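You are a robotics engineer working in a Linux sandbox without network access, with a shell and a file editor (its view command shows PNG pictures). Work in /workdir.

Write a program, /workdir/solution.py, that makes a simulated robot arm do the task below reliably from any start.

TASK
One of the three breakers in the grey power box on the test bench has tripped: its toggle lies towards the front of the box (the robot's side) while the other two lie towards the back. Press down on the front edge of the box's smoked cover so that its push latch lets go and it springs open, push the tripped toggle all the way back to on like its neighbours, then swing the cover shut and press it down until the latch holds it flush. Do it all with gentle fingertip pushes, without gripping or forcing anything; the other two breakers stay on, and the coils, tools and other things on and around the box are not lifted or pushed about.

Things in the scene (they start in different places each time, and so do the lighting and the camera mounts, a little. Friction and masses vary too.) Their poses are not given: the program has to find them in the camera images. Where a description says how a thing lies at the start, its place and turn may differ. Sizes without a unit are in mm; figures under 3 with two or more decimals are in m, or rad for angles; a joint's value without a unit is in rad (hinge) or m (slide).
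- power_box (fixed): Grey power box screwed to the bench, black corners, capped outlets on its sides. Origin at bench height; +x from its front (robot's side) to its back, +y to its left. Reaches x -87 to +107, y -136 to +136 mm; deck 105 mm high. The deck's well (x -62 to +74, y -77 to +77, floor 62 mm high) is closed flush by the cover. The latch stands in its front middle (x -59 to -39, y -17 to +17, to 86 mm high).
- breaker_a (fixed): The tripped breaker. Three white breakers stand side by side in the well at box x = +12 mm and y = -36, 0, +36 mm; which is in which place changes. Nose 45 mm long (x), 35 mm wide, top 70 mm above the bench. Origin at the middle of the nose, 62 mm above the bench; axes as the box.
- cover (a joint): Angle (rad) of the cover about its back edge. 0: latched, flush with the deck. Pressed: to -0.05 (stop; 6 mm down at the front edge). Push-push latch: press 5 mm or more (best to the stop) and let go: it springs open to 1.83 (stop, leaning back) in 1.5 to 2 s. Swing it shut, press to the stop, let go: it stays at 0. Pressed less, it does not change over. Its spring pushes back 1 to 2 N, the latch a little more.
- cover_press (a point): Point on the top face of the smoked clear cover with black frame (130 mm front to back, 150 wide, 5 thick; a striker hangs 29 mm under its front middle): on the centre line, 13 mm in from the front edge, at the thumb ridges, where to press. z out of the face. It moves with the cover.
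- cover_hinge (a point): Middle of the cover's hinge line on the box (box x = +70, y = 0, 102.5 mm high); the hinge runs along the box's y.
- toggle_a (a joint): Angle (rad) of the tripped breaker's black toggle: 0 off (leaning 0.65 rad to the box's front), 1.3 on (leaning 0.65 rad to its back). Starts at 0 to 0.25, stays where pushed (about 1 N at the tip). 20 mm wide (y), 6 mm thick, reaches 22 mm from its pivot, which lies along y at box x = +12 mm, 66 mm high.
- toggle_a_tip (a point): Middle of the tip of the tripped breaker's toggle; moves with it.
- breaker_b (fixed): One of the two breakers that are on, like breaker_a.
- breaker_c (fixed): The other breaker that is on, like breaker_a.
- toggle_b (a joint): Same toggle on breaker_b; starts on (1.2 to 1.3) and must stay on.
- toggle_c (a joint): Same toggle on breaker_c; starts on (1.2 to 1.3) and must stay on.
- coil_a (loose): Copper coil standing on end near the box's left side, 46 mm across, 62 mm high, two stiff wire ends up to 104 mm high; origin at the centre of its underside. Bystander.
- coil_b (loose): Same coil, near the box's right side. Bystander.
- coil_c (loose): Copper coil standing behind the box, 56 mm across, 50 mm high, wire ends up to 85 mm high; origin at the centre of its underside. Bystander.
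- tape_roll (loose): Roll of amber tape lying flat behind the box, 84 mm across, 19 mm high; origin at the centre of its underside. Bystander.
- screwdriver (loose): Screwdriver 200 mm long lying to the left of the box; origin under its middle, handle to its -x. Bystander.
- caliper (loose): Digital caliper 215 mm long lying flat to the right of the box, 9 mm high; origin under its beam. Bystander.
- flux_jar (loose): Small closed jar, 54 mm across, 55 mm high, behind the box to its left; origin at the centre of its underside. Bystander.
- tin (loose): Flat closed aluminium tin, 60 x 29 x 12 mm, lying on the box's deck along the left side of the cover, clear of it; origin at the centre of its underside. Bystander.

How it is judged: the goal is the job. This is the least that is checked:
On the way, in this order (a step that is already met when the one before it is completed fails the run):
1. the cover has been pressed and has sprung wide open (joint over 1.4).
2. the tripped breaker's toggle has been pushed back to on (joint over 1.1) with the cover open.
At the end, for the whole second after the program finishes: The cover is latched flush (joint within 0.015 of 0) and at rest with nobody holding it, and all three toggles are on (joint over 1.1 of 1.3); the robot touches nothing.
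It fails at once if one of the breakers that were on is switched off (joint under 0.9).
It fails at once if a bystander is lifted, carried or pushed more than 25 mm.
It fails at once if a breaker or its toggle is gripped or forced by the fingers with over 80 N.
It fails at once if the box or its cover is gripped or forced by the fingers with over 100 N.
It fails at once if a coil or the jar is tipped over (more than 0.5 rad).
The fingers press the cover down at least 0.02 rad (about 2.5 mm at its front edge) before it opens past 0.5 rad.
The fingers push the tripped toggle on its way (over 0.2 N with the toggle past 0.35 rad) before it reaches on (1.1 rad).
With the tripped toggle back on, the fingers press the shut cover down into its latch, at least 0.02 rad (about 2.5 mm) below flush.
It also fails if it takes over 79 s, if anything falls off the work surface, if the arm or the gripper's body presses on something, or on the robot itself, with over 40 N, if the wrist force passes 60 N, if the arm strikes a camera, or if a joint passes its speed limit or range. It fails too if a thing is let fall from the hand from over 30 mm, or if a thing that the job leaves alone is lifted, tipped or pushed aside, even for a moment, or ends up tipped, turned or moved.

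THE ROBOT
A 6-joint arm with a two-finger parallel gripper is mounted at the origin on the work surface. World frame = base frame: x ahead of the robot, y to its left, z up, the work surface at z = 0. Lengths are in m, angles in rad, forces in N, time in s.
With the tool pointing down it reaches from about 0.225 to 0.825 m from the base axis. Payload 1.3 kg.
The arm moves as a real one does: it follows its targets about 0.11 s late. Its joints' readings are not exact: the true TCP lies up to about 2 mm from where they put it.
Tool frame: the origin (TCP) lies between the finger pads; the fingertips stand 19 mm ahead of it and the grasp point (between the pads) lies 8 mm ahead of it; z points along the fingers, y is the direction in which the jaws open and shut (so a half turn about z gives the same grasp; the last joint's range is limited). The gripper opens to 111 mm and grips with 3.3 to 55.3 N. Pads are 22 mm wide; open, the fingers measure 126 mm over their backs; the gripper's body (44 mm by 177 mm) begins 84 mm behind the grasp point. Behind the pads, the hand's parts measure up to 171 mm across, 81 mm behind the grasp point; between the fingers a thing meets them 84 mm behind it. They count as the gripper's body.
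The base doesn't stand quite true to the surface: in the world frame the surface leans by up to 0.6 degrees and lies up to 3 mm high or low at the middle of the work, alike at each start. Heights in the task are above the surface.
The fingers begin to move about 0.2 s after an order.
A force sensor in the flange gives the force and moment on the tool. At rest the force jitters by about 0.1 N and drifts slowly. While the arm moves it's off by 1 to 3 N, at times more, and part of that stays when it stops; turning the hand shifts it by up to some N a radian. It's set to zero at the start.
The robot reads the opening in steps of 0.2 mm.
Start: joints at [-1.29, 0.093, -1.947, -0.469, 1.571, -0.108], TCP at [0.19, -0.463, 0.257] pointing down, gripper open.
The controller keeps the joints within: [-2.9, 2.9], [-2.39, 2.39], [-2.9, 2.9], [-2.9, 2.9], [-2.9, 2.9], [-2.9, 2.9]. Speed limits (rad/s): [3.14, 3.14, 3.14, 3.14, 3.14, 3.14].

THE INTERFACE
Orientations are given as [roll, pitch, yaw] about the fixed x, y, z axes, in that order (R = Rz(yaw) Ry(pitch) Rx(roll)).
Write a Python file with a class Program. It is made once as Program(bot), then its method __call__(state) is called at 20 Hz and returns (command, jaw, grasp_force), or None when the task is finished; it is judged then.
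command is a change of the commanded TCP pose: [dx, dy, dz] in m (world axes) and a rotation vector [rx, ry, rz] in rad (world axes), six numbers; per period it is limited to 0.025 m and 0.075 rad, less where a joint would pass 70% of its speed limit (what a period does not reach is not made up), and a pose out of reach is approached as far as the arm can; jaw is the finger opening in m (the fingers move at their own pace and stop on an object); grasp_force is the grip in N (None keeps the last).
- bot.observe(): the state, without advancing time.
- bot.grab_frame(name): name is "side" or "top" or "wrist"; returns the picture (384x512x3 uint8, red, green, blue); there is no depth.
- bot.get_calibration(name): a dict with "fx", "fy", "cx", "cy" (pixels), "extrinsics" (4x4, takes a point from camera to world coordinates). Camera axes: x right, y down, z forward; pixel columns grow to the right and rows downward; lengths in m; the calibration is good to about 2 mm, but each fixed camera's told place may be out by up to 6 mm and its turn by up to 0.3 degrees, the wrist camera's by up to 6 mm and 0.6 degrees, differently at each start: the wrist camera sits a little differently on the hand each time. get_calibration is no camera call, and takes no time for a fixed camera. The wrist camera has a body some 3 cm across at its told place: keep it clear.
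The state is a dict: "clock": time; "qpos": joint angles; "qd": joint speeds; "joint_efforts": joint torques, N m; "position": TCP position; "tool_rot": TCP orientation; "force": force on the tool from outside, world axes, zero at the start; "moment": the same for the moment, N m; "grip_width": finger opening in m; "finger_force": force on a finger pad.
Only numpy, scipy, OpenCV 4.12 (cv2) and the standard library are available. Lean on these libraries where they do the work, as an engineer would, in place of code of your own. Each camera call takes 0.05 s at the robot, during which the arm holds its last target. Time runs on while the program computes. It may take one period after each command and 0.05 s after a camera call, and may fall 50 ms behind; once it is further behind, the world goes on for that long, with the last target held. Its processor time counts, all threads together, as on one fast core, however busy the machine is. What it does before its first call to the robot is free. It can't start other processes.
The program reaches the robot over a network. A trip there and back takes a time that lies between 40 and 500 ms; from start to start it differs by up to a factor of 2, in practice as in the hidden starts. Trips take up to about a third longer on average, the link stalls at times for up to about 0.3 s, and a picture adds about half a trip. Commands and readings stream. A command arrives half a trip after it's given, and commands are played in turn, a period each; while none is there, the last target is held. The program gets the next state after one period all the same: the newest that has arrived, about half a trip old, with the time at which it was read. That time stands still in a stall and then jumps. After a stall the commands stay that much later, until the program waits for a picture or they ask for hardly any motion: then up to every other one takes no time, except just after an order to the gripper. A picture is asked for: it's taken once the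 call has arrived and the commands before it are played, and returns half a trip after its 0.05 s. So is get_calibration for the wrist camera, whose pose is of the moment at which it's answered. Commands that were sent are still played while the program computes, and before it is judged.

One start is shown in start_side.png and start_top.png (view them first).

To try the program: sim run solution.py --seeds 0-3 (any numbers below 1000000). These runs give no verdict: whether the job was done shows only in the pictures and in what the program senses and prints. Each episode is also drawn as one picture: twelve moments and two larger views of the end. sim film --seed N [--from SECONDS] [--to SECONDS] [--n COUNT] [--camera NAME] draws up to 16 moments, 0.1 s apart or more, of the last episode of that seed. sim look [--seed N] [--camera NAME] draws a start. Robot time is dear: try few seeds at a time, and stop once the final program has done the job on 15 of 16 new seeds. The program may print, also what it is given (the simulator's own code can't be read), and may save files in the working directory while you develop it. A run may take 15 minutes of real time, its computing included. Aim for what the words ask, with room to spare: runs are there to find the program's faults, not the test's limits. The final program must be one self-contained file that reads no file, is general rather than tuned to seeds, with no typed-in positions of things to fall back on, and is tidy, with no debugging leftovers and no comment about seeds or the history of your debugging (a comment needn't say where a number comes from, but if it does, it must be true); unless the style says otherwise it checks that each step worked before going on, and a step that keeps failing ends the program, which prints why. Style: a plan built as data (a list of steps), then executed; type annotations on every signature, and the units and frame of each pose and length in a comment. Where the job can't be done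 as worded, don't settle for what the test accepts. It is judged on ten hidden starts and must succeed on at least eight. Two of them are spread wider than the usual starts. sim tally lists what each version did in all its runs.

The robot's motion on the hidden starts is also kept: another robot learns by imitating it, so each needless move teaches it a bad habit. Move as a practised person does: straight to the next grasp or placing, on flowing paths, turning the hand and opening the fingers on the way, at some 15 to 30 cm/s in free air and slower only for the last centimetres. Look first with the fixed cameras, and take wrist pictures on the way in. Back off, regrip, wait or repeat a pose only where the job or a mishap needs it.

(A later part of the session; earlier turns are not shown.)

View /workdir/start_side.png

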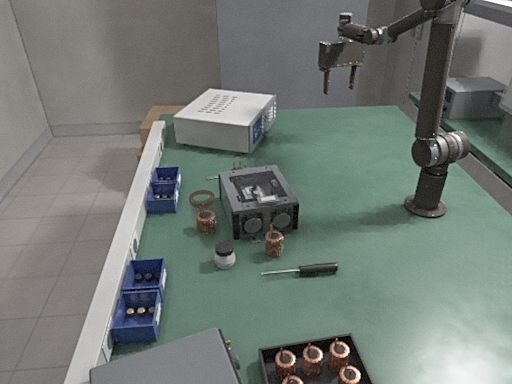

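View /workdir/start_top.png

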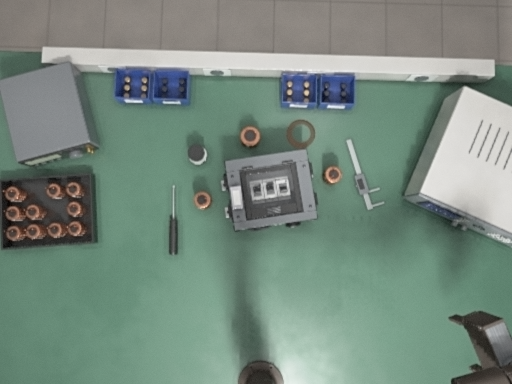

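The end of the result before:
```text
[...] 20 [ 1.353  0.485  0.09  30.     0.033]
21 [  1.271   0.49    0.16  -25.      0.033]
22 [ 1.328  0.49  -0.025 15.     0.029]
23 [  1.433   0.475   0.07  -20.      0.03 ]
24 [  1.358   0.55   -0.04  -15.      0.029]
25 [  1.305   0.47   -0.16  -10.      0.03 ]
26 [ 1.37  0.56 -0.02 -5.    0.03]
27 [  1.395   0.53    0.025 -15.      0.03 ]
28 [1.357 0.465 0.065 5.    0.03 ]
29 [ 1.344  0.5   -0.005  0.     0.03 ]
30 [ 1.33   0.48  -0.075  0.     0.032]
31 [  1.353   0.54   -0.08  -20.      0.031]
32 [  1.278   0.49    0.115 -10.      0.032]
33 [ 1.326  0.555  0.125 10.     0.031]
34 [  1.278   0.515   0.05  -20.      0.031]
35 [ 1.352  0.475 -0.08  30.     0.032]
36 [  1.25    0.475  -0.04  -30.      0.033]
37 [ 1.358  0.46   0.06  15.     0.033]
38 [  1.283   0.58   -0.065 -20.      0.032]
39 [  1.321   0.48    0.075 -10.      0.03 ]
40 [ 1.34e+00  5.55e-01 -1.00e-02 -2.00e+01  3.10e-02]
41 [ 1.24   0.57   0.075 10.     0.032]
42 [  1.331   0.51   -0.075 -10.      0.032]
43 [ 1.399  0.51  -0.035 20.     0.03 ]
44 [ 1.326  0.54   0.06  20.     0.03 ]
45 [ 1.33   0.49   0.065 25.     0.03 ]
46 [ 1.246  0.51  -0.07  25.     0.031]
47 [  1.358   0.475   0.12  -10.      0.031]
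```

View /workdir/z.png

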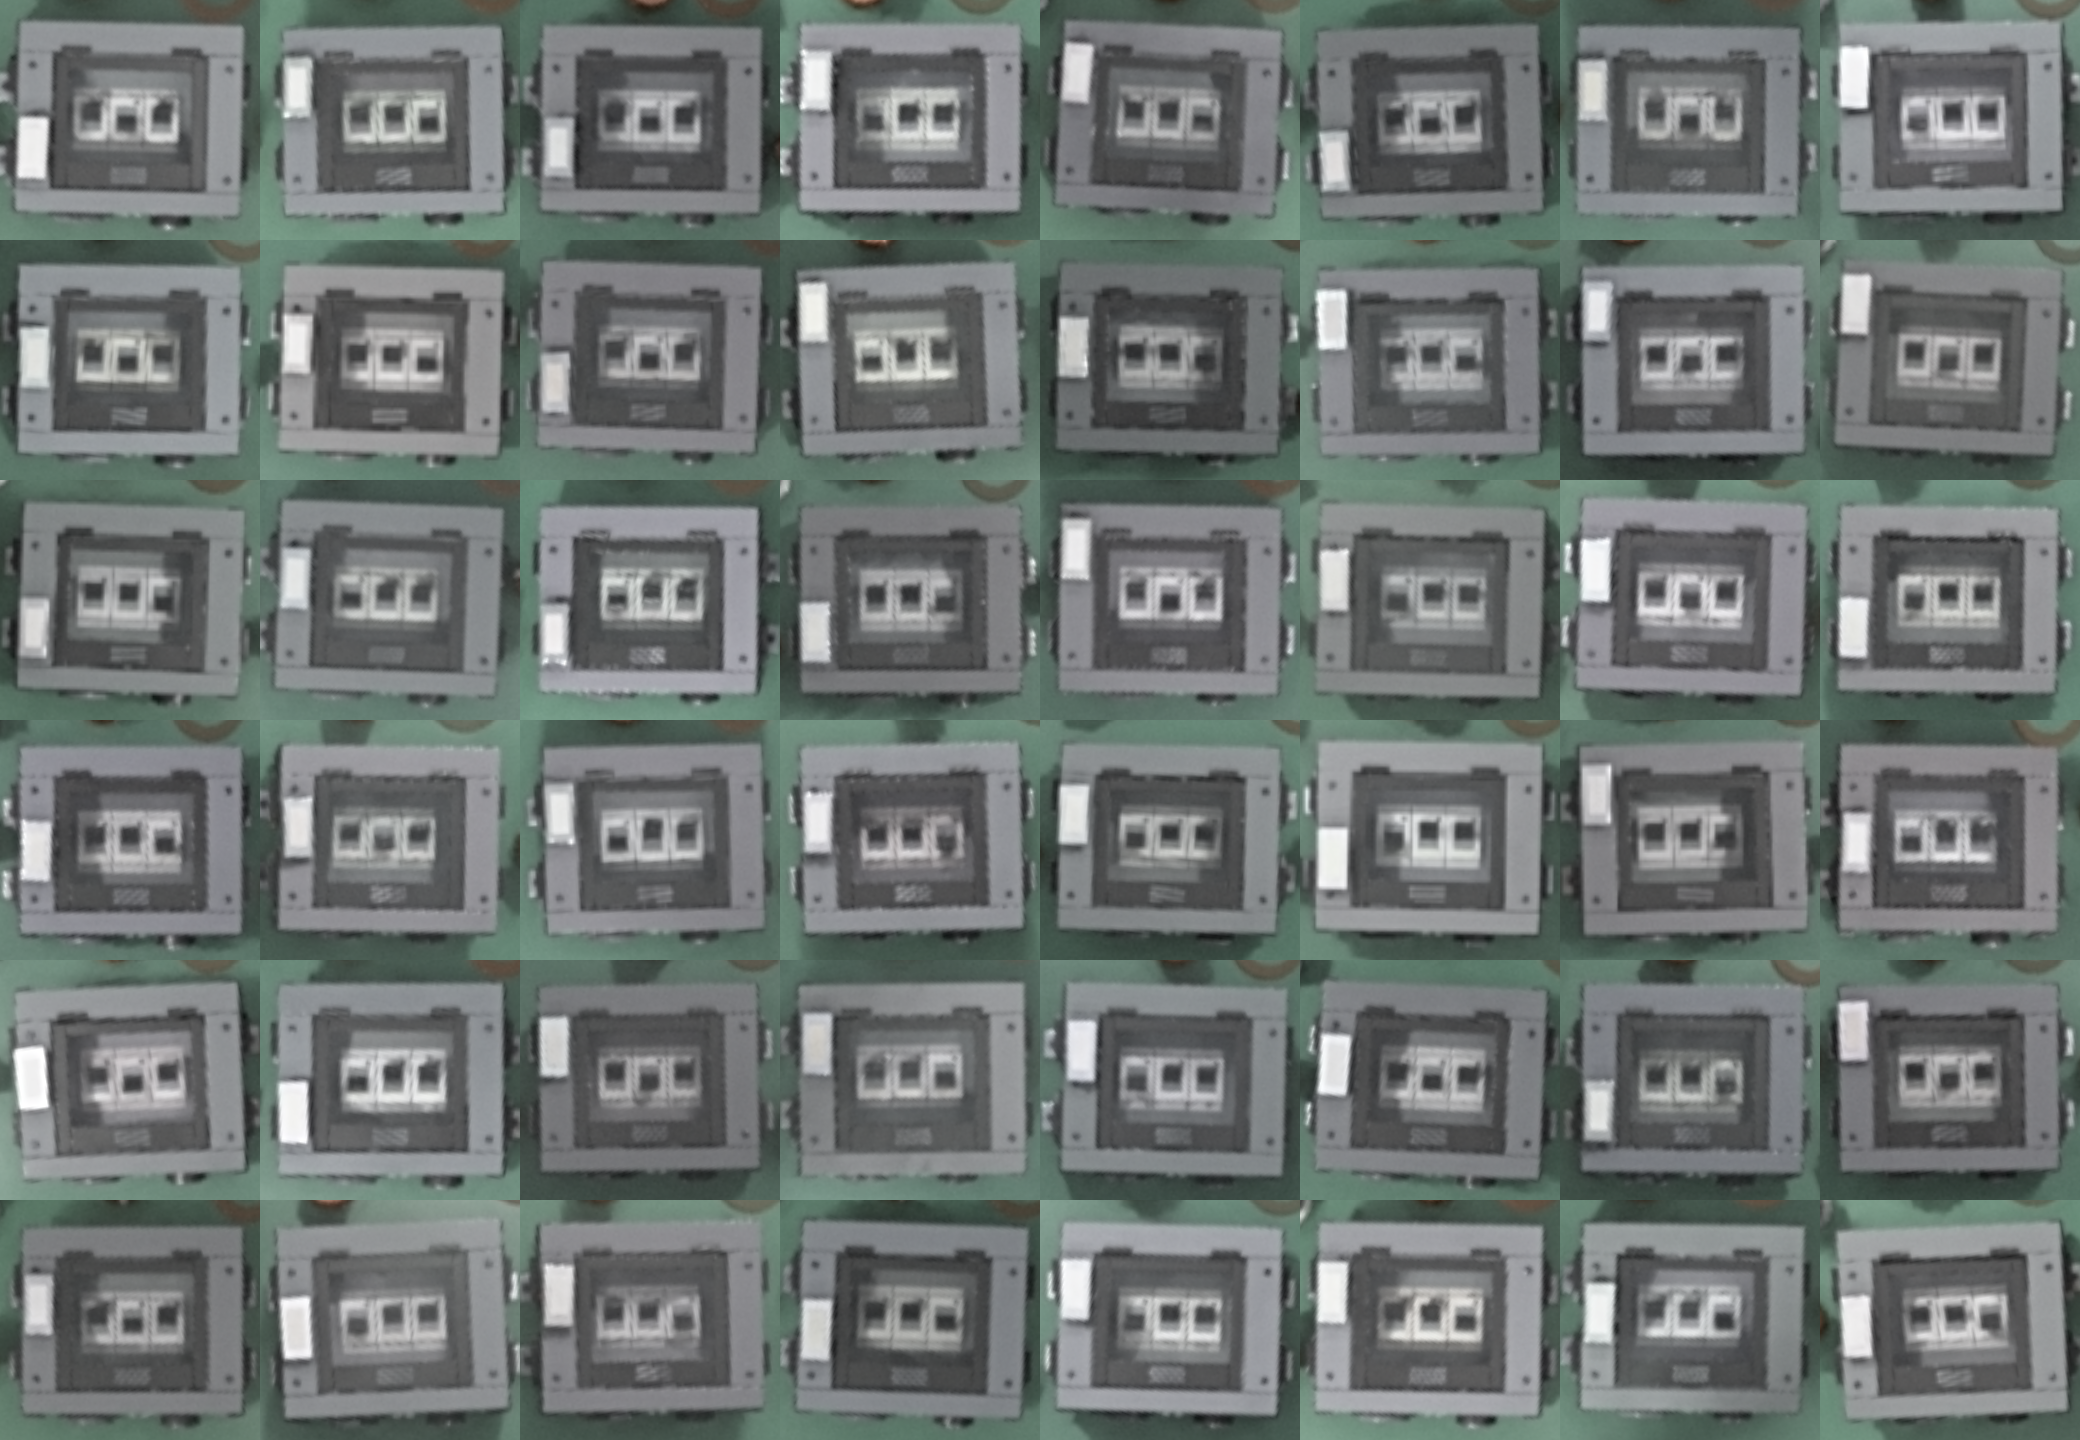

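```bash
cd /workdir; cat vis.py > ex.py; cat >> ex.py <<'E'
import pickle
from scipy.spatial.transform import Rotation as R
class Program:
    def __init__(s,bot):
        s.bot=bot; s.log=[]; s.pics={}; s.g=s.run(); s.jaw=.111
    def __call__(s,st):
        s.st=st
        c=next(s.g,None)
        if c is None:
            pickle.dump((s.log,s.pics,s.box),open('data/ex_%d.pkl'%(s.box[1]*1000+s.box[2]*1e5),'wb')); return None
        s.log.append((st,s.p.copy(),s.r.as_matrix()))
        return c,s.jaw,5.
    def pic(s,k,n='wrist'): s.pics[k]=(s.bot.grab_frame(n),s.bot.get_calibration(n),s.bot.observe())
    def to(s,p,r):
        c=np.r_[p-s.p,(r*s.r.inv()).as_rotvec()]; s.p,s.r=p,r; return c
    def pose(s,x,y,z,t):
        _,bx,by,yaw=s.box; Z=R.from_euler('z',yaw)
        r=Z*R.from_euler('y',-np.radians(t))*R.from_euler('x',np.pi)
        return np.array([bx,by,0])+Z.apply([x,y,z])-r.apply([0,0,.019]),r
    def move(s,pr,T,stop=None):
        p0,r0=s.p,s.r; v=(pr[1]*r0.inv()).as_rotvec(); n=int(T*20)
        for i in range(1,n+1):
            u=i/n
            if not stop: u=u**3*(10-15*u+6*u*u)
            elif stop(): return
            yield s.to(p0+(pr[0]-p0)*u,R.from_rotvec(v*u)*r0)
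    def wait(s,T):
        for i in range(int(T*20)): yield np.zeros(6)
    def run(s):
        s.p=s.st['position']; s.r=R.from_euler('xyz',s.st['tool_rot'])
        s.pic('top','top'); s.box=coarse(*s.pics['top'][:2]); s.pic('start')
        yield from s.wait(.5)
        yield from s.move(s.pose(-.06,0,.19,20),2.8); yield from s.wait(1); s.pic('open')
        s.jaw=0; yield from s.wait(1.5); s.pic('shut')
        yield from s.move(s.pose(-.037,0,.135,20),1); yield from s.wait(1); s.pic('low')
        f0=s.st['force'][2]
        yield from s.move(s.pose(-.037,0,.085,20),8,lambda:s.st['force'][2]-f0>9)
        yield from s.wait(1);s.pic('pressed')
        yield from s.move((s.p+[0,0,.012],s.r),1)
        yield from s.move(s.pose(-.10,0,.15,20),.8); yield from s.wait(2); s.pic('opened'); s.pic('top2','top'); s.pic('side2','side')
        yield from s.move(s.pose(-.04,0,.13,20),.8); yield from s.wait(1); s.pic('near')
E
sim run ex.py --seeds 1-2; ls data pics
```

```text
seed 1: ran (25.17 s)
  peaks (forces smoothed over 0.04 s; joint_speed as a share of its limit): {'wrist_N': 13.8, 'joint_speed': 0.38}
seed 2: ran (25.34 s)
  peaks (forces smoothed over 0.04 s; joint_speed as a share of its limit): {'wrist_N': 13.23, 'joint_speed': 0.32}
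seed 1 drawn, picture: /workdir/pics/film_4_1.png
seed 2 drawn, picture: /workdir/pics/film_4_2.png
2 run
data:
ex_-5509.pkl
ex_8525.pkl
p1799212920432.pkl

pics:
film_4_1.png
film_4_2.png
look_1.png
look_2.png
```

View /workdir/pics/film_4_1.png

```bash
cd /workdir; python -c "import matplotlib; print('mpl')"; cat > t2.py <<'E'
import pickle,cv2,numpy as np
from scipy.spatial.transform import Rotation as R
np.set_printoptions(precision=2,suppress=True,linewidth=200)
rows=[]
for f in ['ex_8525','ex_-5509']:
    log,pics,box=pickle.load(open(f'data/{f}.pkl','rb')); print(box,{k:v[2]['clock'] for k,v in pics.items()})
    rows+= [np.hstack([pics[k][0] for k in ks]) for ks in (['open','shut','low','pressed'],['opened','near','top2','side2'])]
    for i,(st,p,r) in enumerate(log):
        if f=='ex_8525' and i%4==0 or (i%20==0): print(i,round(st['clock'],2),p*1e3,(st['position']-p)*1e3,np.degrees((R.from_euler('xyz',st['tool_rot'])*R.from_matrix(r).inv()).as_rotvec()),st['force'],st['grip_width'])
    print(st['qpos'])
cv2.imwrite('z.png',np.vstack(rows)[...,::-1])
E
python t2.py
```

View /workdir/z.png

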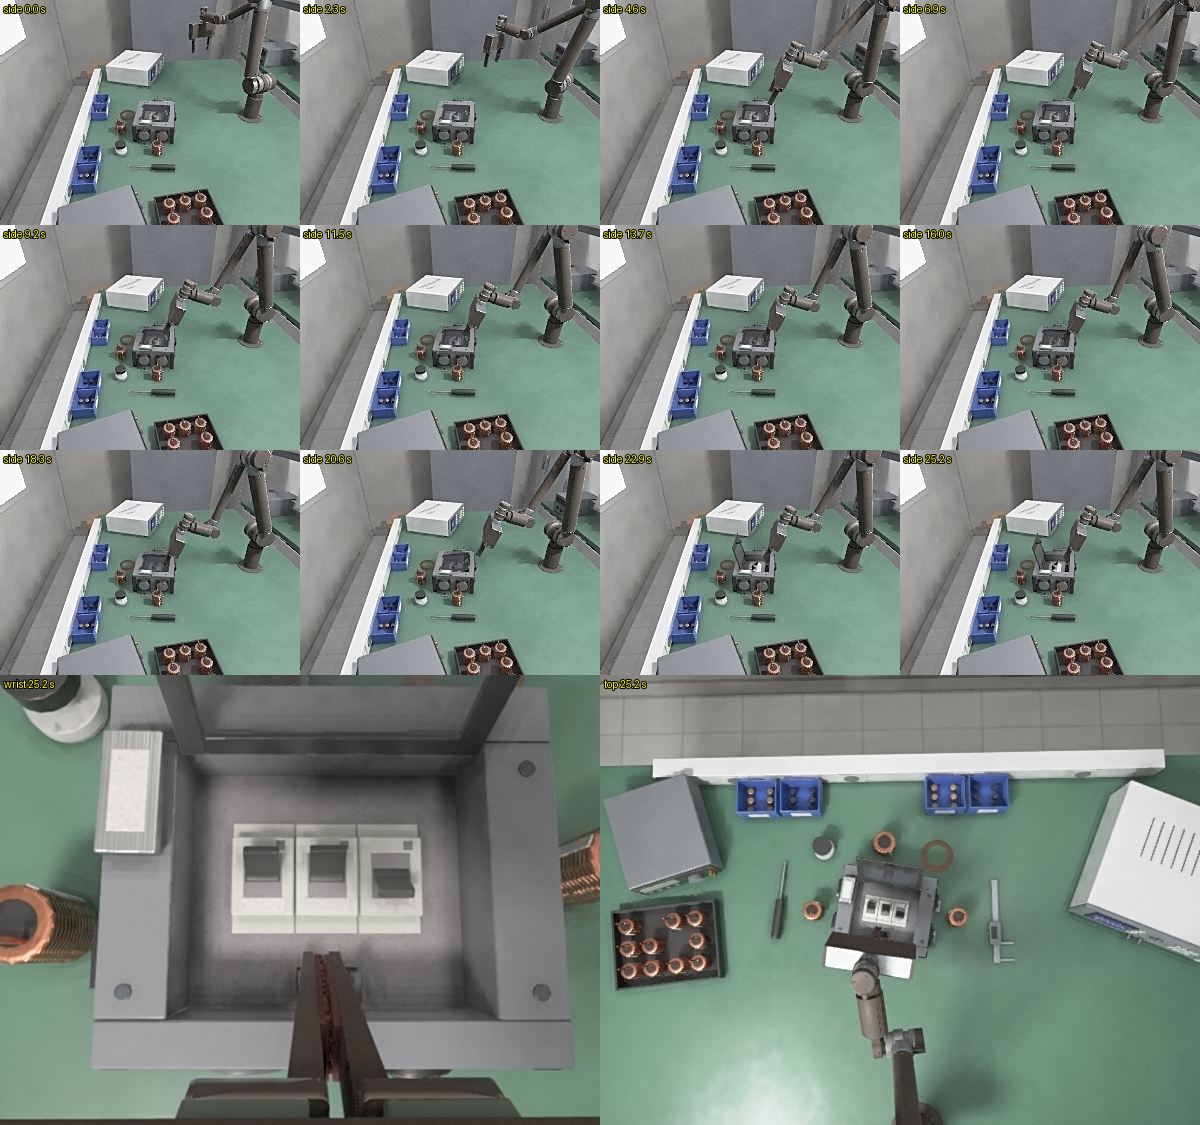

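```text
(1.4201231002807617, np.float64(0.5250000000000004), np.float64(0.08000000000000052), np.float64(-0.17453292519943295)) {'top': 0.1333, 'start': 0.4, 'open': 4.9667, 'shut': 6.7333, 'low': 9.0083, 'pressed': 17.3333, 'opened': 21.4, 'top2': 21.575, 'side2': 21.7583, 'near': 23.825}
0 0.0 [ 187.01 -459.43  247.37] [0. 0. 0.] [ 0. -0. -0.] [0. 0. 0.] 0.1111
4 0.6 [ 187.01 -459.43  247.37] [-0.07 -0.27  0.38] [-0.06 -0.02 -0.01] [ 0.23 -0.15  0.64] 0.1111
8 0.8 [ 187.01 -459.43  247.37] [-0.27  0.4  -0.79] [ 0.13  0.03 -0.02] [-0.09  0.29 -1.1 ] 0.1111
12 1.0 [ 187.39 -458.65  247.32] [-0.67 -0.64 -0.37] [ 0.09  0.04 -0.11] [-0.08  0.26 -0.1 ] 0.1111
16 1.2 [ 191.38 -450.58  246.74] [-4.54 -8.96  0.58] [ 0.21  0.27 -0.94] [ 0.21  0.16 -0.27] 0.1111
20 1.4 [ 202.05 -429.01  245.19] [-11.53 -27.42   8.13] [-0.36  0.45 -2.57] [ 0.48  0.01 -0.38] 0.1111
24 1.6 [ 220.59 -391.53  242.5 ] [-19.29 -45.54  12.17] [-0.23  0.82 -4.36] [-0.52  1.02 -1.16] 0.1111
28 1.8 [ 246.62 -338.89  238.73] [-27.85 -63.57  14.12] [ 0.22  1.28 -6.22] [-0.64  1.02  0.82] 0.1111
32 2.0 [ 278.6  -274.24  234.09] [-34.94 -78.49  15.58] [ 0.62  1.61 -7.69] [ 0.36  0.93 -0.54] 0.1111
36 2.2 [ 314.14 -202.37  228.94] [-39.34 -87.96  16.55] [ 0.91  1.74 -8.69] [ 1.51  2.26 -1.13] 0.1111
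40 2.4 [ 350.42 -129.02  223.67] [-40.31 -90.66  16.97] [ 1.12  1.59 -8.96] [0.98 1.1  1.75] 0.1111
44 2.6 [384.52 -60.09 218.73] [-38.5  -86.27  18.07] [ 1.06  1.12 -8.48] [-0.56  3.66  1.16] 0.1111
48 2.8 [413.78  -0.93 214.49] [-31.73 -70.07  19.01] [ 1.65  0.25 -6.59] [0.48 3.38 2.32] 0.1111
52 3.0 [436.19  44.39 211.24] [-28.91 -53.39  13.41] [ 1.48  0.42 -4.89] [-0.64  3.5   0.15] 0.1111
56 3.2 [450.75  73.83 209.12] [-20.51 -34.73  12.44] [ 1.13 -0.17 -2.91] [ 1.59  4.53 -0.1 ] 0.1111
60 3.4 [457.82  88.13 208.1 ] [-12.02 -16.42  11.24] [ 0.74 -0.74 -1.  ] [0.61 4.23 1.18] 0.1111
64 3.6 [459.5   91.52 207.86] [-2.94 -5.41 10.77] [ 0.07 -1.32  0.02] [0.41 4.76 0.23] 0.1111
68 3.8 [459.51  91.55 207.85] [ 1.42 -2.59 10.11] [-0.24 -1.5   0.22] [0.34 5.04 0.67] 0.1111
72 4.0 [459.51  91.55 207.85] [ 2.21 -2.88 10.  ] [-0.33 -1.53  0.16] [-0.04  5.04  0.88] 0.1111
76 4.2 [459.51  91.55 207.85] [ 2.41 -2.96 10.06] [-0.35 -1.54  0.14] [-0.07  4.87  0.8 ] 0.1111
80 4.4 [459.51  91.55 207.85] [ 2.46 -2.97 10.08] [-0.36 -1.55  0.14] [-0.15  4.92  0.9 ] 0.1111
84 4.6 [459.51  91.55 207.85] [ 2.48 -3.   10.1 ] [-0.36 -1.55  0.13] [0.04 4.97 0.63] 0.1111
88 5.07 [459.51  91.55 207.85] [ 2.49 -3.01 10.12] [-0.37 -1.55  0.13] [-0.14  4.77  0.85] 0.1111
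92 5.27 [459.51  91.55 207.85] [ 2.48 -3.   10.11] [-0.36 -1.55  0.13] [-0.21  5.11  0.83] 0.11049400000000001
96 5.47 [459.51  91.55 207.85] [ 2.48 -3.02 10.09] [-0.37 -1.55  0.13] [-0.24  5.08  0.83] 0.083426
100 5.67 [459.51  91.55 207.85] [ 2.48 -3.01 10.11] [-0.37 -1.55  0.13] [-0.34  4.91  0.9 ] 0.051712
104 5.87 [459.51  91.55 207.85] [ 2.5  -3.   10.13] [-0.37 -1.55  0.13] [0.11 5.08 0.9 ] 0.019796
108 6.07 [459.51  91.55 207.85] [ 2.48 -3.01 10.1 ] [-0.37 -1.55  0.13] [-0.22  5.01  0.73] 0.000606
112 6.27 [459.51  91.55 207.85] [ 2.48 -3.01 10.1 ] [-0.37 -1.55  0.13] [-0.31  5.02  0.79] 0.000404
116 6.47 [459.54  91.54 207.79] [ 2.47 -3.   10.18] [-0.36 -1.55  0.13] [-0.2   5.09  0.79] 0.000404
120 6.93 [461.86  91.13 202.16] [ 0.14 -2.59 15.81] [-0.37 -1.56  0.13] [-0.55  5.06  0.71] 0.000404
124 7.13 [468.73  89.92 185.48] [-3.79 -1.3  29.11] [-0.34 -1.75  0.1 ] [-0.44  5.21  1.96] 0.000404
128 7.33 [476.84  88.49 165.79] [-3.89 -1.11 36.34] [-0.37 -2.    0.08] [-0.2   4.64  1.74] 0.000404
132 7.53 [481.56  87.66 154.32] [-0.59 -1.88 27.71] [-0.38 -1.91  0.05] [0.02 4.57 0.73] 0.000404
136 7.73 [482.16  87.55 152.85] [ 3.2  -2.86 14.6 ] [-0.38 -1.74  0.07] [0.18 4.6  1.55] 0.000404
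140 7.93 [482.16  87.55 152.85] [ 3.29 -3.15 10.89] [-0.37 -1.66  0.09] [0.35 4.68 1.35] 0.000404
144 8.13 [482.16  87.55 152.85] [ 2.82 -3.2  10.49] [-0.37 -1.61  0.1 ] [0.42 4.8  1.34] 0.000404
148 8.33 [482.16  87.55 152.85] [ 2.65 -3.21 10.33] [-0.37 -1.58  0.1 ] [0.44 4.69 1.41] 0.000404
152 8.53 [482.16  87.55 152.85] [ 2.59 -3.24 10.27] [-0.36 -1.58  0.1 ] [0.33 4.66 1.5 ] 0.000404
156 8.73 [482.16  87.55 152.54] [ 2.58 -3.23 10.59] [-0.36 -1.58  0.1 ] [0.44 4.74 1.31] 0.000404
160 9.21 [482.16  87.55 151.29] [ 2.5  -3.26 11.28] [-0.37 -1.51  0.1 ] [0.29 4.77 1.54] 0.000404
164 9.41 [482.16  87.55 150.04] [ 2.48 -3.25 11.31] [-0.37 -1.52  0.1 ] [0.22 5.11 1.36] 0.000404
168 9.61 [482.16  87.55 148.79] [ 2.51 -3.25 11.46] [-0.37 -1.54  0.1 ] [0.2  5.   1.44] 0.000404
172 9.81 [482.16  87.55 147.54] [ 2.52 -3.27 11.51] [-0.37 -1.55  0.1 ] [0.21 4.69 1.62] 0.000404
176 10.01 [482.16  87.55 146.29] [ 2.53 -3.26 11.58] [-0.37 -1.55  0.1 ] [0.12 4.74 1.14] 0.000404
180 10.21 [482.16  87.55 145.04] [ 2.55 -3.26 11.61] [-0.37 -1.55  0.1 ] [0.38 4.72 1.49] 0.000404
184 10.41 [482.16  87.55 143.79] [ 2.53 -3.25 11.59] [-0.37 -1.55  0.1 ] [0.36 4.73 1.36] 0.000404
188 10.61 [482.16  87.55 142.54] [ 2.54 -3.25 11.6 ] [-0.37 -1.55  0.1 ] [0.6  4.92 1.1 ] 0.000404
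192 10.81 [482.16  87.55 141.29] [ 2.53 -3.25 11.6 ] [-0.37 -1.55  0.1 ] [0.24 4.75 1.18] 0.000404
196 11.01 [482.16  87.55 140.04] [ 2.55 -3.26 11.6 ] [-0.37 -1.55  0.1 ] [0.34 4.73 1.1 ] 0.000404
200 11.21 [482.16  87.55 138.79] [ 2.53 -3.26 11.59] [-0.37 -1.55  0.1 ] [0.36 4.69 1.37] 0.000404
204 11.41 [482.16  87.55 137.54] [ 2.54 -3.24 11.58] [-0.37 -1.55  0.1 ] [0.58 4.68 0.87] 0.000404
208 11.61 [482.16  87.55 136.29] [ 2.54 -3.25 11.6 ] [-0.37 -1.55  0.1 ] [0.18 4.72 1.16] 0.000404
212 11.81 [482.16  87.55 135.04] [ 2.55 -3.25 11.62] [-0.37 -1.55  0.1 ] [0.17 4.68 0.91] 0.000404
216 12.01 [482.16  87.55 133.79] [ 2.51 -3.23 11.58] [-0.37 -1.55  0.1 ] [0.57 4.25 1.17] 0.000404
220 12.21 [482.16  87.55 132.54] [ 2.54 -3.26 11.6 ] [-0.37 -1.55  0.1 ] [0.3  4.79 1.34] 0.000404
224 12.41 [482.16  87.55 131.29] [ 2.55 -3.23 11.6 ] [-0.36 -1.55  0.1 ] [0.08 4.55 1.54] 0.000404
228 12.61 [482.16  87.55 130.04] [ 2.55 -3.25 11.59] [-0.37 -1.55  0.1 ] [0.17 4.99 1.64] 0.000404
232 12.81 [482.16  87.55 128.79] [ 2.54 -3.25 11.6 ] [-0.37 -1.55  0.1 ] [0.02 5.02 1.44] 0.000404
236 13.01 [482.16  87.55 127.54] [ 2.54 -3.26 11.6 ] [-0.37 -1.55  0.1 ] [0.17 4.44 1.5 ] 0.000404
240 13.21 [482.16  87.55 126.29] [ 2.54 -3.24 11.6 ] [-0.37 -1.55  0.1 ] [0.13 4.71 1.75] 0.000404
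244 13.41 [482.16  87.55 125.04] [ 2.54 -3.25 11.61] [-0.37 -1.55  0.1 ] [0.23 4.57 1.24] 0.000404
248 13.61 [482.16  87.55 123.79] [ 2.54 -3.27 11.59] [-0.37 -1.55  0.1 ] [0.52 4.71 1.29] 0.000404
252 13.81 [482.16  87.55 122.54] [ 2.53 -3.26 11.58] [-0.37 -1.55  0.1 ] [0.55 4.76 0.94] 0.000404
256 14.01 [482.16  87.55 121.29] [ 2.53 -3.25 11.6 ] [-0.37 -1.55  0.1 ] [0.41 4.83 1.01] 0.000404
260 14.21 [482.16  87.55 120.04] [ 2.54 -3.25 11.62] [-0.37 -1.55  0.1 ] [0.34 4.93 1.39] 0.000404
264 14.41 [482.16  87.55 118.79] [ 2.53 -3.24 11.58] [-0.37 -1.55  0.1 ] [0.03 4.99 1.1 ] 0.000404
268 14.61 [482.16  87.55 117.54] [ 2.59 -3.26 11.79] [-0.37 -1.58  0.1 ] [-0.44  5.    2.02] 0.000404
272 14.81 [482.16  87.55 116.29] [ 2.57 -3.24 11.71] [-0.37 -1.57  0.1 ] [-0.22  4.74  1.82] 0.000404
276 15.01 [482.16  87.55 115.04] [ 2.6  -3.23 11.83] [-0.37 -1.59  0.1 ] [-1.12  4.56  3.09] 0.000404
280 15.21 [482.16  87.55 113.79] [ 2.62 -3.23 11.85] [-0.37 -1.59  0.1 ] [-1.36  4.42  3.1 ] 0.000404
284 15.41 [482.16  87.55 112.54] [ 2.63 -3.22 11.76] [-0.37 -1.58  0.11] [-0.88  4.6   3.23] 0.000404
288 15.61 [482.16  87.55 111.29] [ 2.67 -3.25 11.99] [-0.38 -1.62  0.11] [-2.1   4.61  4.58] 0.000404
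292 15.81 [482.16  87.55 110.04] [ 2.75 -3.18 12.49] [-0.44 -1.69  0.28] [-4.25  4.84  7.4 ] 0.000404
296 16.01 [482.16  87.55 108.79] [ 2.82 -3.17 13.1 ] [-0.5  -1.79  0.45] [-6.71  4.48 10.1 ] 0.000404
300 16.21 [482.16  87.55 108.79] [ 2.86 -3.16 12.47] [-0.51 -1.88  0.45] [-8.56  4.53 12.17] 0.000404
304 16.41 [482.16  87.55 108.79] [ 2.86 -3.15 12.35] [-0.51 -1.9   0.45] [-8.83  4.65 12.78] 0.000404
308 16.61 [482.16  87.55 108.79] [ 2.85 -3.16 12.35] [-0.51 -1.9   0.45] [-8.78  4.7  12.57] 0.000404
312 16.81 [482.16  87.55 108.79] [ 2.85 -3.16 12.35] [-0.51 -1.9   0.45] [-8.76  4.85 12.62] 0.000404
316 17.01 [482.16  87.55 108.79] [ 2.85 -3.17 12.35] [-0.51 -1.9   0.45] [-8.77  4.66 12.53] 0.000404
320 17.48 [482.16  87.55 109.49] [ 2.87 -3.17 11.67] [-0.51 -1.91  0.45] [-8.78  4.79 12.55] 0.000404
324 17.68 [482.16  87.55 112.6 ] [ 2.86 -3.15  8.56] [-0.51 -1.91  0.45] [-8.92  4.72 12.45] 0.000404
328 17.88 [482.16  87.55 116.98] [ 2.73 -3.19  4.45] [-0.51 -1.74  0.44] [-3.4   5.18 11.34] 0.000404
332 18.08 [482.16  87.55 120.1 ] [ 2.09 -3.39  3.11] [-0.22 -1.41 -0.38] [3.19 4.99 3.99] 0.000404
336 18.28 [482.16  87.55 120.79] [-0.01 -3.45  4.63] [-0.32 -0.99 -0.09] [0.71 4.84 2.  ] 0.000404
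340 18.48 [475.74  88.69 125.66] [ 7.49 -4.47  3.25] [-0.34 -1.27  0.03] [-0.65  4.63  1.75] 0.000404
344 18.68 [451.14  93.02 144.32] [31.7  -8.98 -8.5 ] [-0.28 -1.81 -0.04] [1.75 4.53 1.55] 0.000404
348 18.88 [426.54  97.36 162.98] [ 35.8  -15.11 -10.59] [-0.58 -1.82 -0.71] [0.43 3.84 1.76] 0.000404
352 19.08 [420.12  98.49 167.85] [16.33 -8.14  4.74] [-0.27 -1.94 -0.32] [0.34 4.19 0.99] 0.000404
356 19.28 [420.12  98.49 167.85] [ 5.08 -4.67 11.71] [-0.29 -1.85 -0.1 ] [0.7  4.84 0.67] 0.000404
360 19.48 [420.12  98.49 167.85] [ 3.16 -3.66 10.62] [-0.35 -1.62  0.04] [0.57 4.26 0.81] 0.000404
364 19.68 [420.12  98.49 167.85] [ 2.72 -3.26 10.33] [-0.35 -1.58  0.1 ] [0.16 4.47 0.89] 0.000404
368 19.88 [420.12  98.49 167.85] [ 2.57 -3.21 10.22] [-0.37 -1.56  0.11] [0.48 4.48 0.95] 0.000404
372 20.08 [420.12  98.49 167.85] [ 2.52 -3.18 10.19] [-0.37 -1.56  0.11] [0.32 4.42 0.99] 0.000404
376 20.28 [420.12  98.49 167.85] [ 2.51 -3.18 10.2 ] [-0.37 -1.56  0.12] [0.24 4.44 0.93] 0.000404
380 20.48 [420.12  98.49 167.85] [ 2.5  -3.18 10.16] [-0.37 -1.55  0.11] [0.32 4.45 0.86] 0.000404
384 20.68 [420.12  98.49 167.85] [ 2.5  -3.18 10.18] [-0.37 -1.55  0.11] [0.42 4.46 1.03] 0.000404
388 20.88 [420.12  98.49 167.85] [ 2.5  -3.18 10.17] [-0.37 -1.55  0.11] [0.35 4.41 0.93] 0.000404
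392 21.08 [420.12  98.49 167.85] [ 2.5  -3.19 10.19] [-0.37 -1.56  0.11] [0.27 4.5  0.94] 0.000404
396 21.91 [426.24  97.41 165.78] [-3.61 -2.12 12.25] [-0.37 -1.55  0.11] [0.31 4.29 0.83] 0.000404
400 22.11 [449.66  93.28 157.85] [-26.12   2.11  17.8 ] [-0.42 -1.3   0.24] [-0.29  5.38  0.62] 0.000404
404 22.31 [473.09  89.15 149.92] [-28.09   3.01  19.38] [-0.42 -1.4   0.26] [0.58 4.66 0.7 ] 0.000404
408 22.51 [479.21  88.07 147.85] [-9.68 -0.39 12.98] [-0.43 -1.37  0.22] [0.21 4.12 1.36] 0.000404
412 22.71 [479.21  88.07 147.85] [ 1.31 -3.77 10.13] [-0.4  -1.49  0.02] [0.33 4.65 0.87] 0.000404
416 22.91 [479.21  88.07 147.85] [ 2.38 -4.3  10.1 ] [-0.37 -1.53 -0.02] [0.42 4.98 1.2 ] 0.000404
420 23.11 [479.21  88.07 147.85] [ 2.6  -4.23 10.12] [-0.37 -1.55 -0.02] [0.19 5.22 1.2 ] 0.000404
424 23.31 [479.21  88.07 147.85] [ 2.67 -4.24 10.11] [-0.37 -1.55 -0.02] [0.23 4.87 1.2 ] 0.000404
428 23.51 [479.21  88.07 147.85] [ 2.7  -4.22 10.12] [-0.37 -1.55 -0.01] [0.3  5.08 1.29] 0.000404
[ 0.11  0.31 -2.39 -1.49  1.47  0.26]
(1.2366266250610352, np.float64(0.4900000000000003), np.float64(-0.05999999999999961), np.float64(-0.6981317007977318)) {'top': 0.1417, 'start': 0.4417, 'open': 5.05, 'shut': 6.85, 'low': 9.1583, 'pressed': 17.3583, 'opened': 21.4833, 'top2': 21.675, 'side2': 21.875, 'near': 23.9917}
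0 0.0 [ 187.01 -459.43  247.38] [0. 0. 0.] [-0. -0. -0.] [0. 0. 0.] 0.1111
20 1.44 [ 200.93 -435.01  245.2 ] [-11.56 -23.67   7.76] [-0.14  0.34 -1.36] [ 0.03 -0.27 -0.87] 0.1111
40 2.44 [ 338.16 -194.26  223.68] [-39.8  -77.96  17.36] [ 1.64  1.28 -4.57] [-1.09 -0.03 -0.37] 0.1111
60 3.44 [437.5 -20.  208.1] [-10.74 -13.32  11.06] [ 0.35 -0.65 -0.16] [-0.32  1.29  0.42] 0.1111
80 4.44 [439.06 -17.26 207.85] [ 2.52 -2.98 10.08] [-1.08 -1.16  0.14] [-0.01  1.02  0.1 ] 0.1111
100 5.75 [439.06 -17.26 207.85] [ 2.53 -3.02 10.09] [-1.09 -1.16  0.13] [-0.02  0.84  0.39] 0.054338000000000004
120 7.05 [440.88 -18.79 202.16] [ 0.71 -1.49 15.8 ] [-1.09 -1.16  0.13] [0.01 0.79 0.39] 0.000404
140 8.05 [456.68 -32.04 152.85] [ 3.55 -3.34 11.1 ] [-1.13 -1.29  0.09] [0.12 1.03 0.29] 0.000404
160 9.36 [456.68 -32.04 151.29] [ 2.56 -3.25 11.54] [-1.09 -1.15  0.1 ] [0.44 1.02 0.42] 0.000404
180 10.36 [456.68 -32.04 145.04] [ 2.55 -3.24 11.66] [-1.09 -1.16  0.1 ] [0.18 0.72 0.01] 0.000404
200 11.36 [456.68 -32.04 138.79] [ 2.53 -3.27 11.65] [-1.09 -1.16  0.1 ] [-0.2   0.64  0.15] 0.000404
220 12.36 [456.68 -32.04 132.54] [ 2.54 -3.26 11.7 ] [-1.09 -1.16  0.1 ] [0.13 1.14 0.16] 0.000404
240 13.36 [456.68 -32.04 126.29] [ 2.54 -3.24 11.7 ] [-1.09 -1.16  0.1 ] [-0.04  0.89  0.24] 0.000404
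260 14.36 [456.68 -32.04 120.04] [ 2.55 -3.26 11.71] [-1.09 -1.16  0.1 ] [0.06 1.   0.19] 0.000404
280 15.36 [456.68 -32.04 113.79] [ 2.6  -3.27 11.94] [-1.11 -1.2   0.11] [-1.65  1.87  2.58] 0.000404
300 16.36 [456.68 -32.04 109.73] [ 2.83 -3.28 12.05] [-1.29 -1.41  0.4 ] [-7.73  3.7  11.2 ] 0.000404
320 17.66 [456.68 -32.04 112.55] [ 2.83 -3.29  9.22] [-1.29 -1.41  0.4 ] [-7.66  3.59 11.04] 0.000404
340 18.66 [438.14 -16.49 139.44] [ 19.99 -18.63  -6.84] [-1.03 -1.12  0.01] [0.35 0.73 0.05] 0.000404
360 19.66 [408.42   8.46 167.85] [ 2.69 -3.04 10.18] [-1.11 -1.16  0.15] [-0.07  0.97 -0.03] 0.000404
380 20.66 [408.42   8.46 167.85] [ 2.5  -2.98 10.01] [-1.09 -1.14  0.14] [ 0.02  1.02 -0.33] 0.000404
400 22.38 [446.11 -23.17 151.45] [-24.05  18.29  20.81] [-1.12 -1.1   0.24] [0.51 0.53 0.66] 0.000404
420 23.38 [454.38 -30.11 147.85] [ 2.42 -3.86 10.05] [-1.05 -1.15  0.01] [-0.2   1.08  0.29] 0.000404
[-0.1   0.25 -2.45 -1.44  1.36  0.57]
Traceback (most recent call last):
  File "<string>", line 1, in <module>
    import matplotlib; print('mpl')
    ^^^^^^^^^^^^^^^^^
ModuleNotFoundError: No module named 'matplotlib'
```

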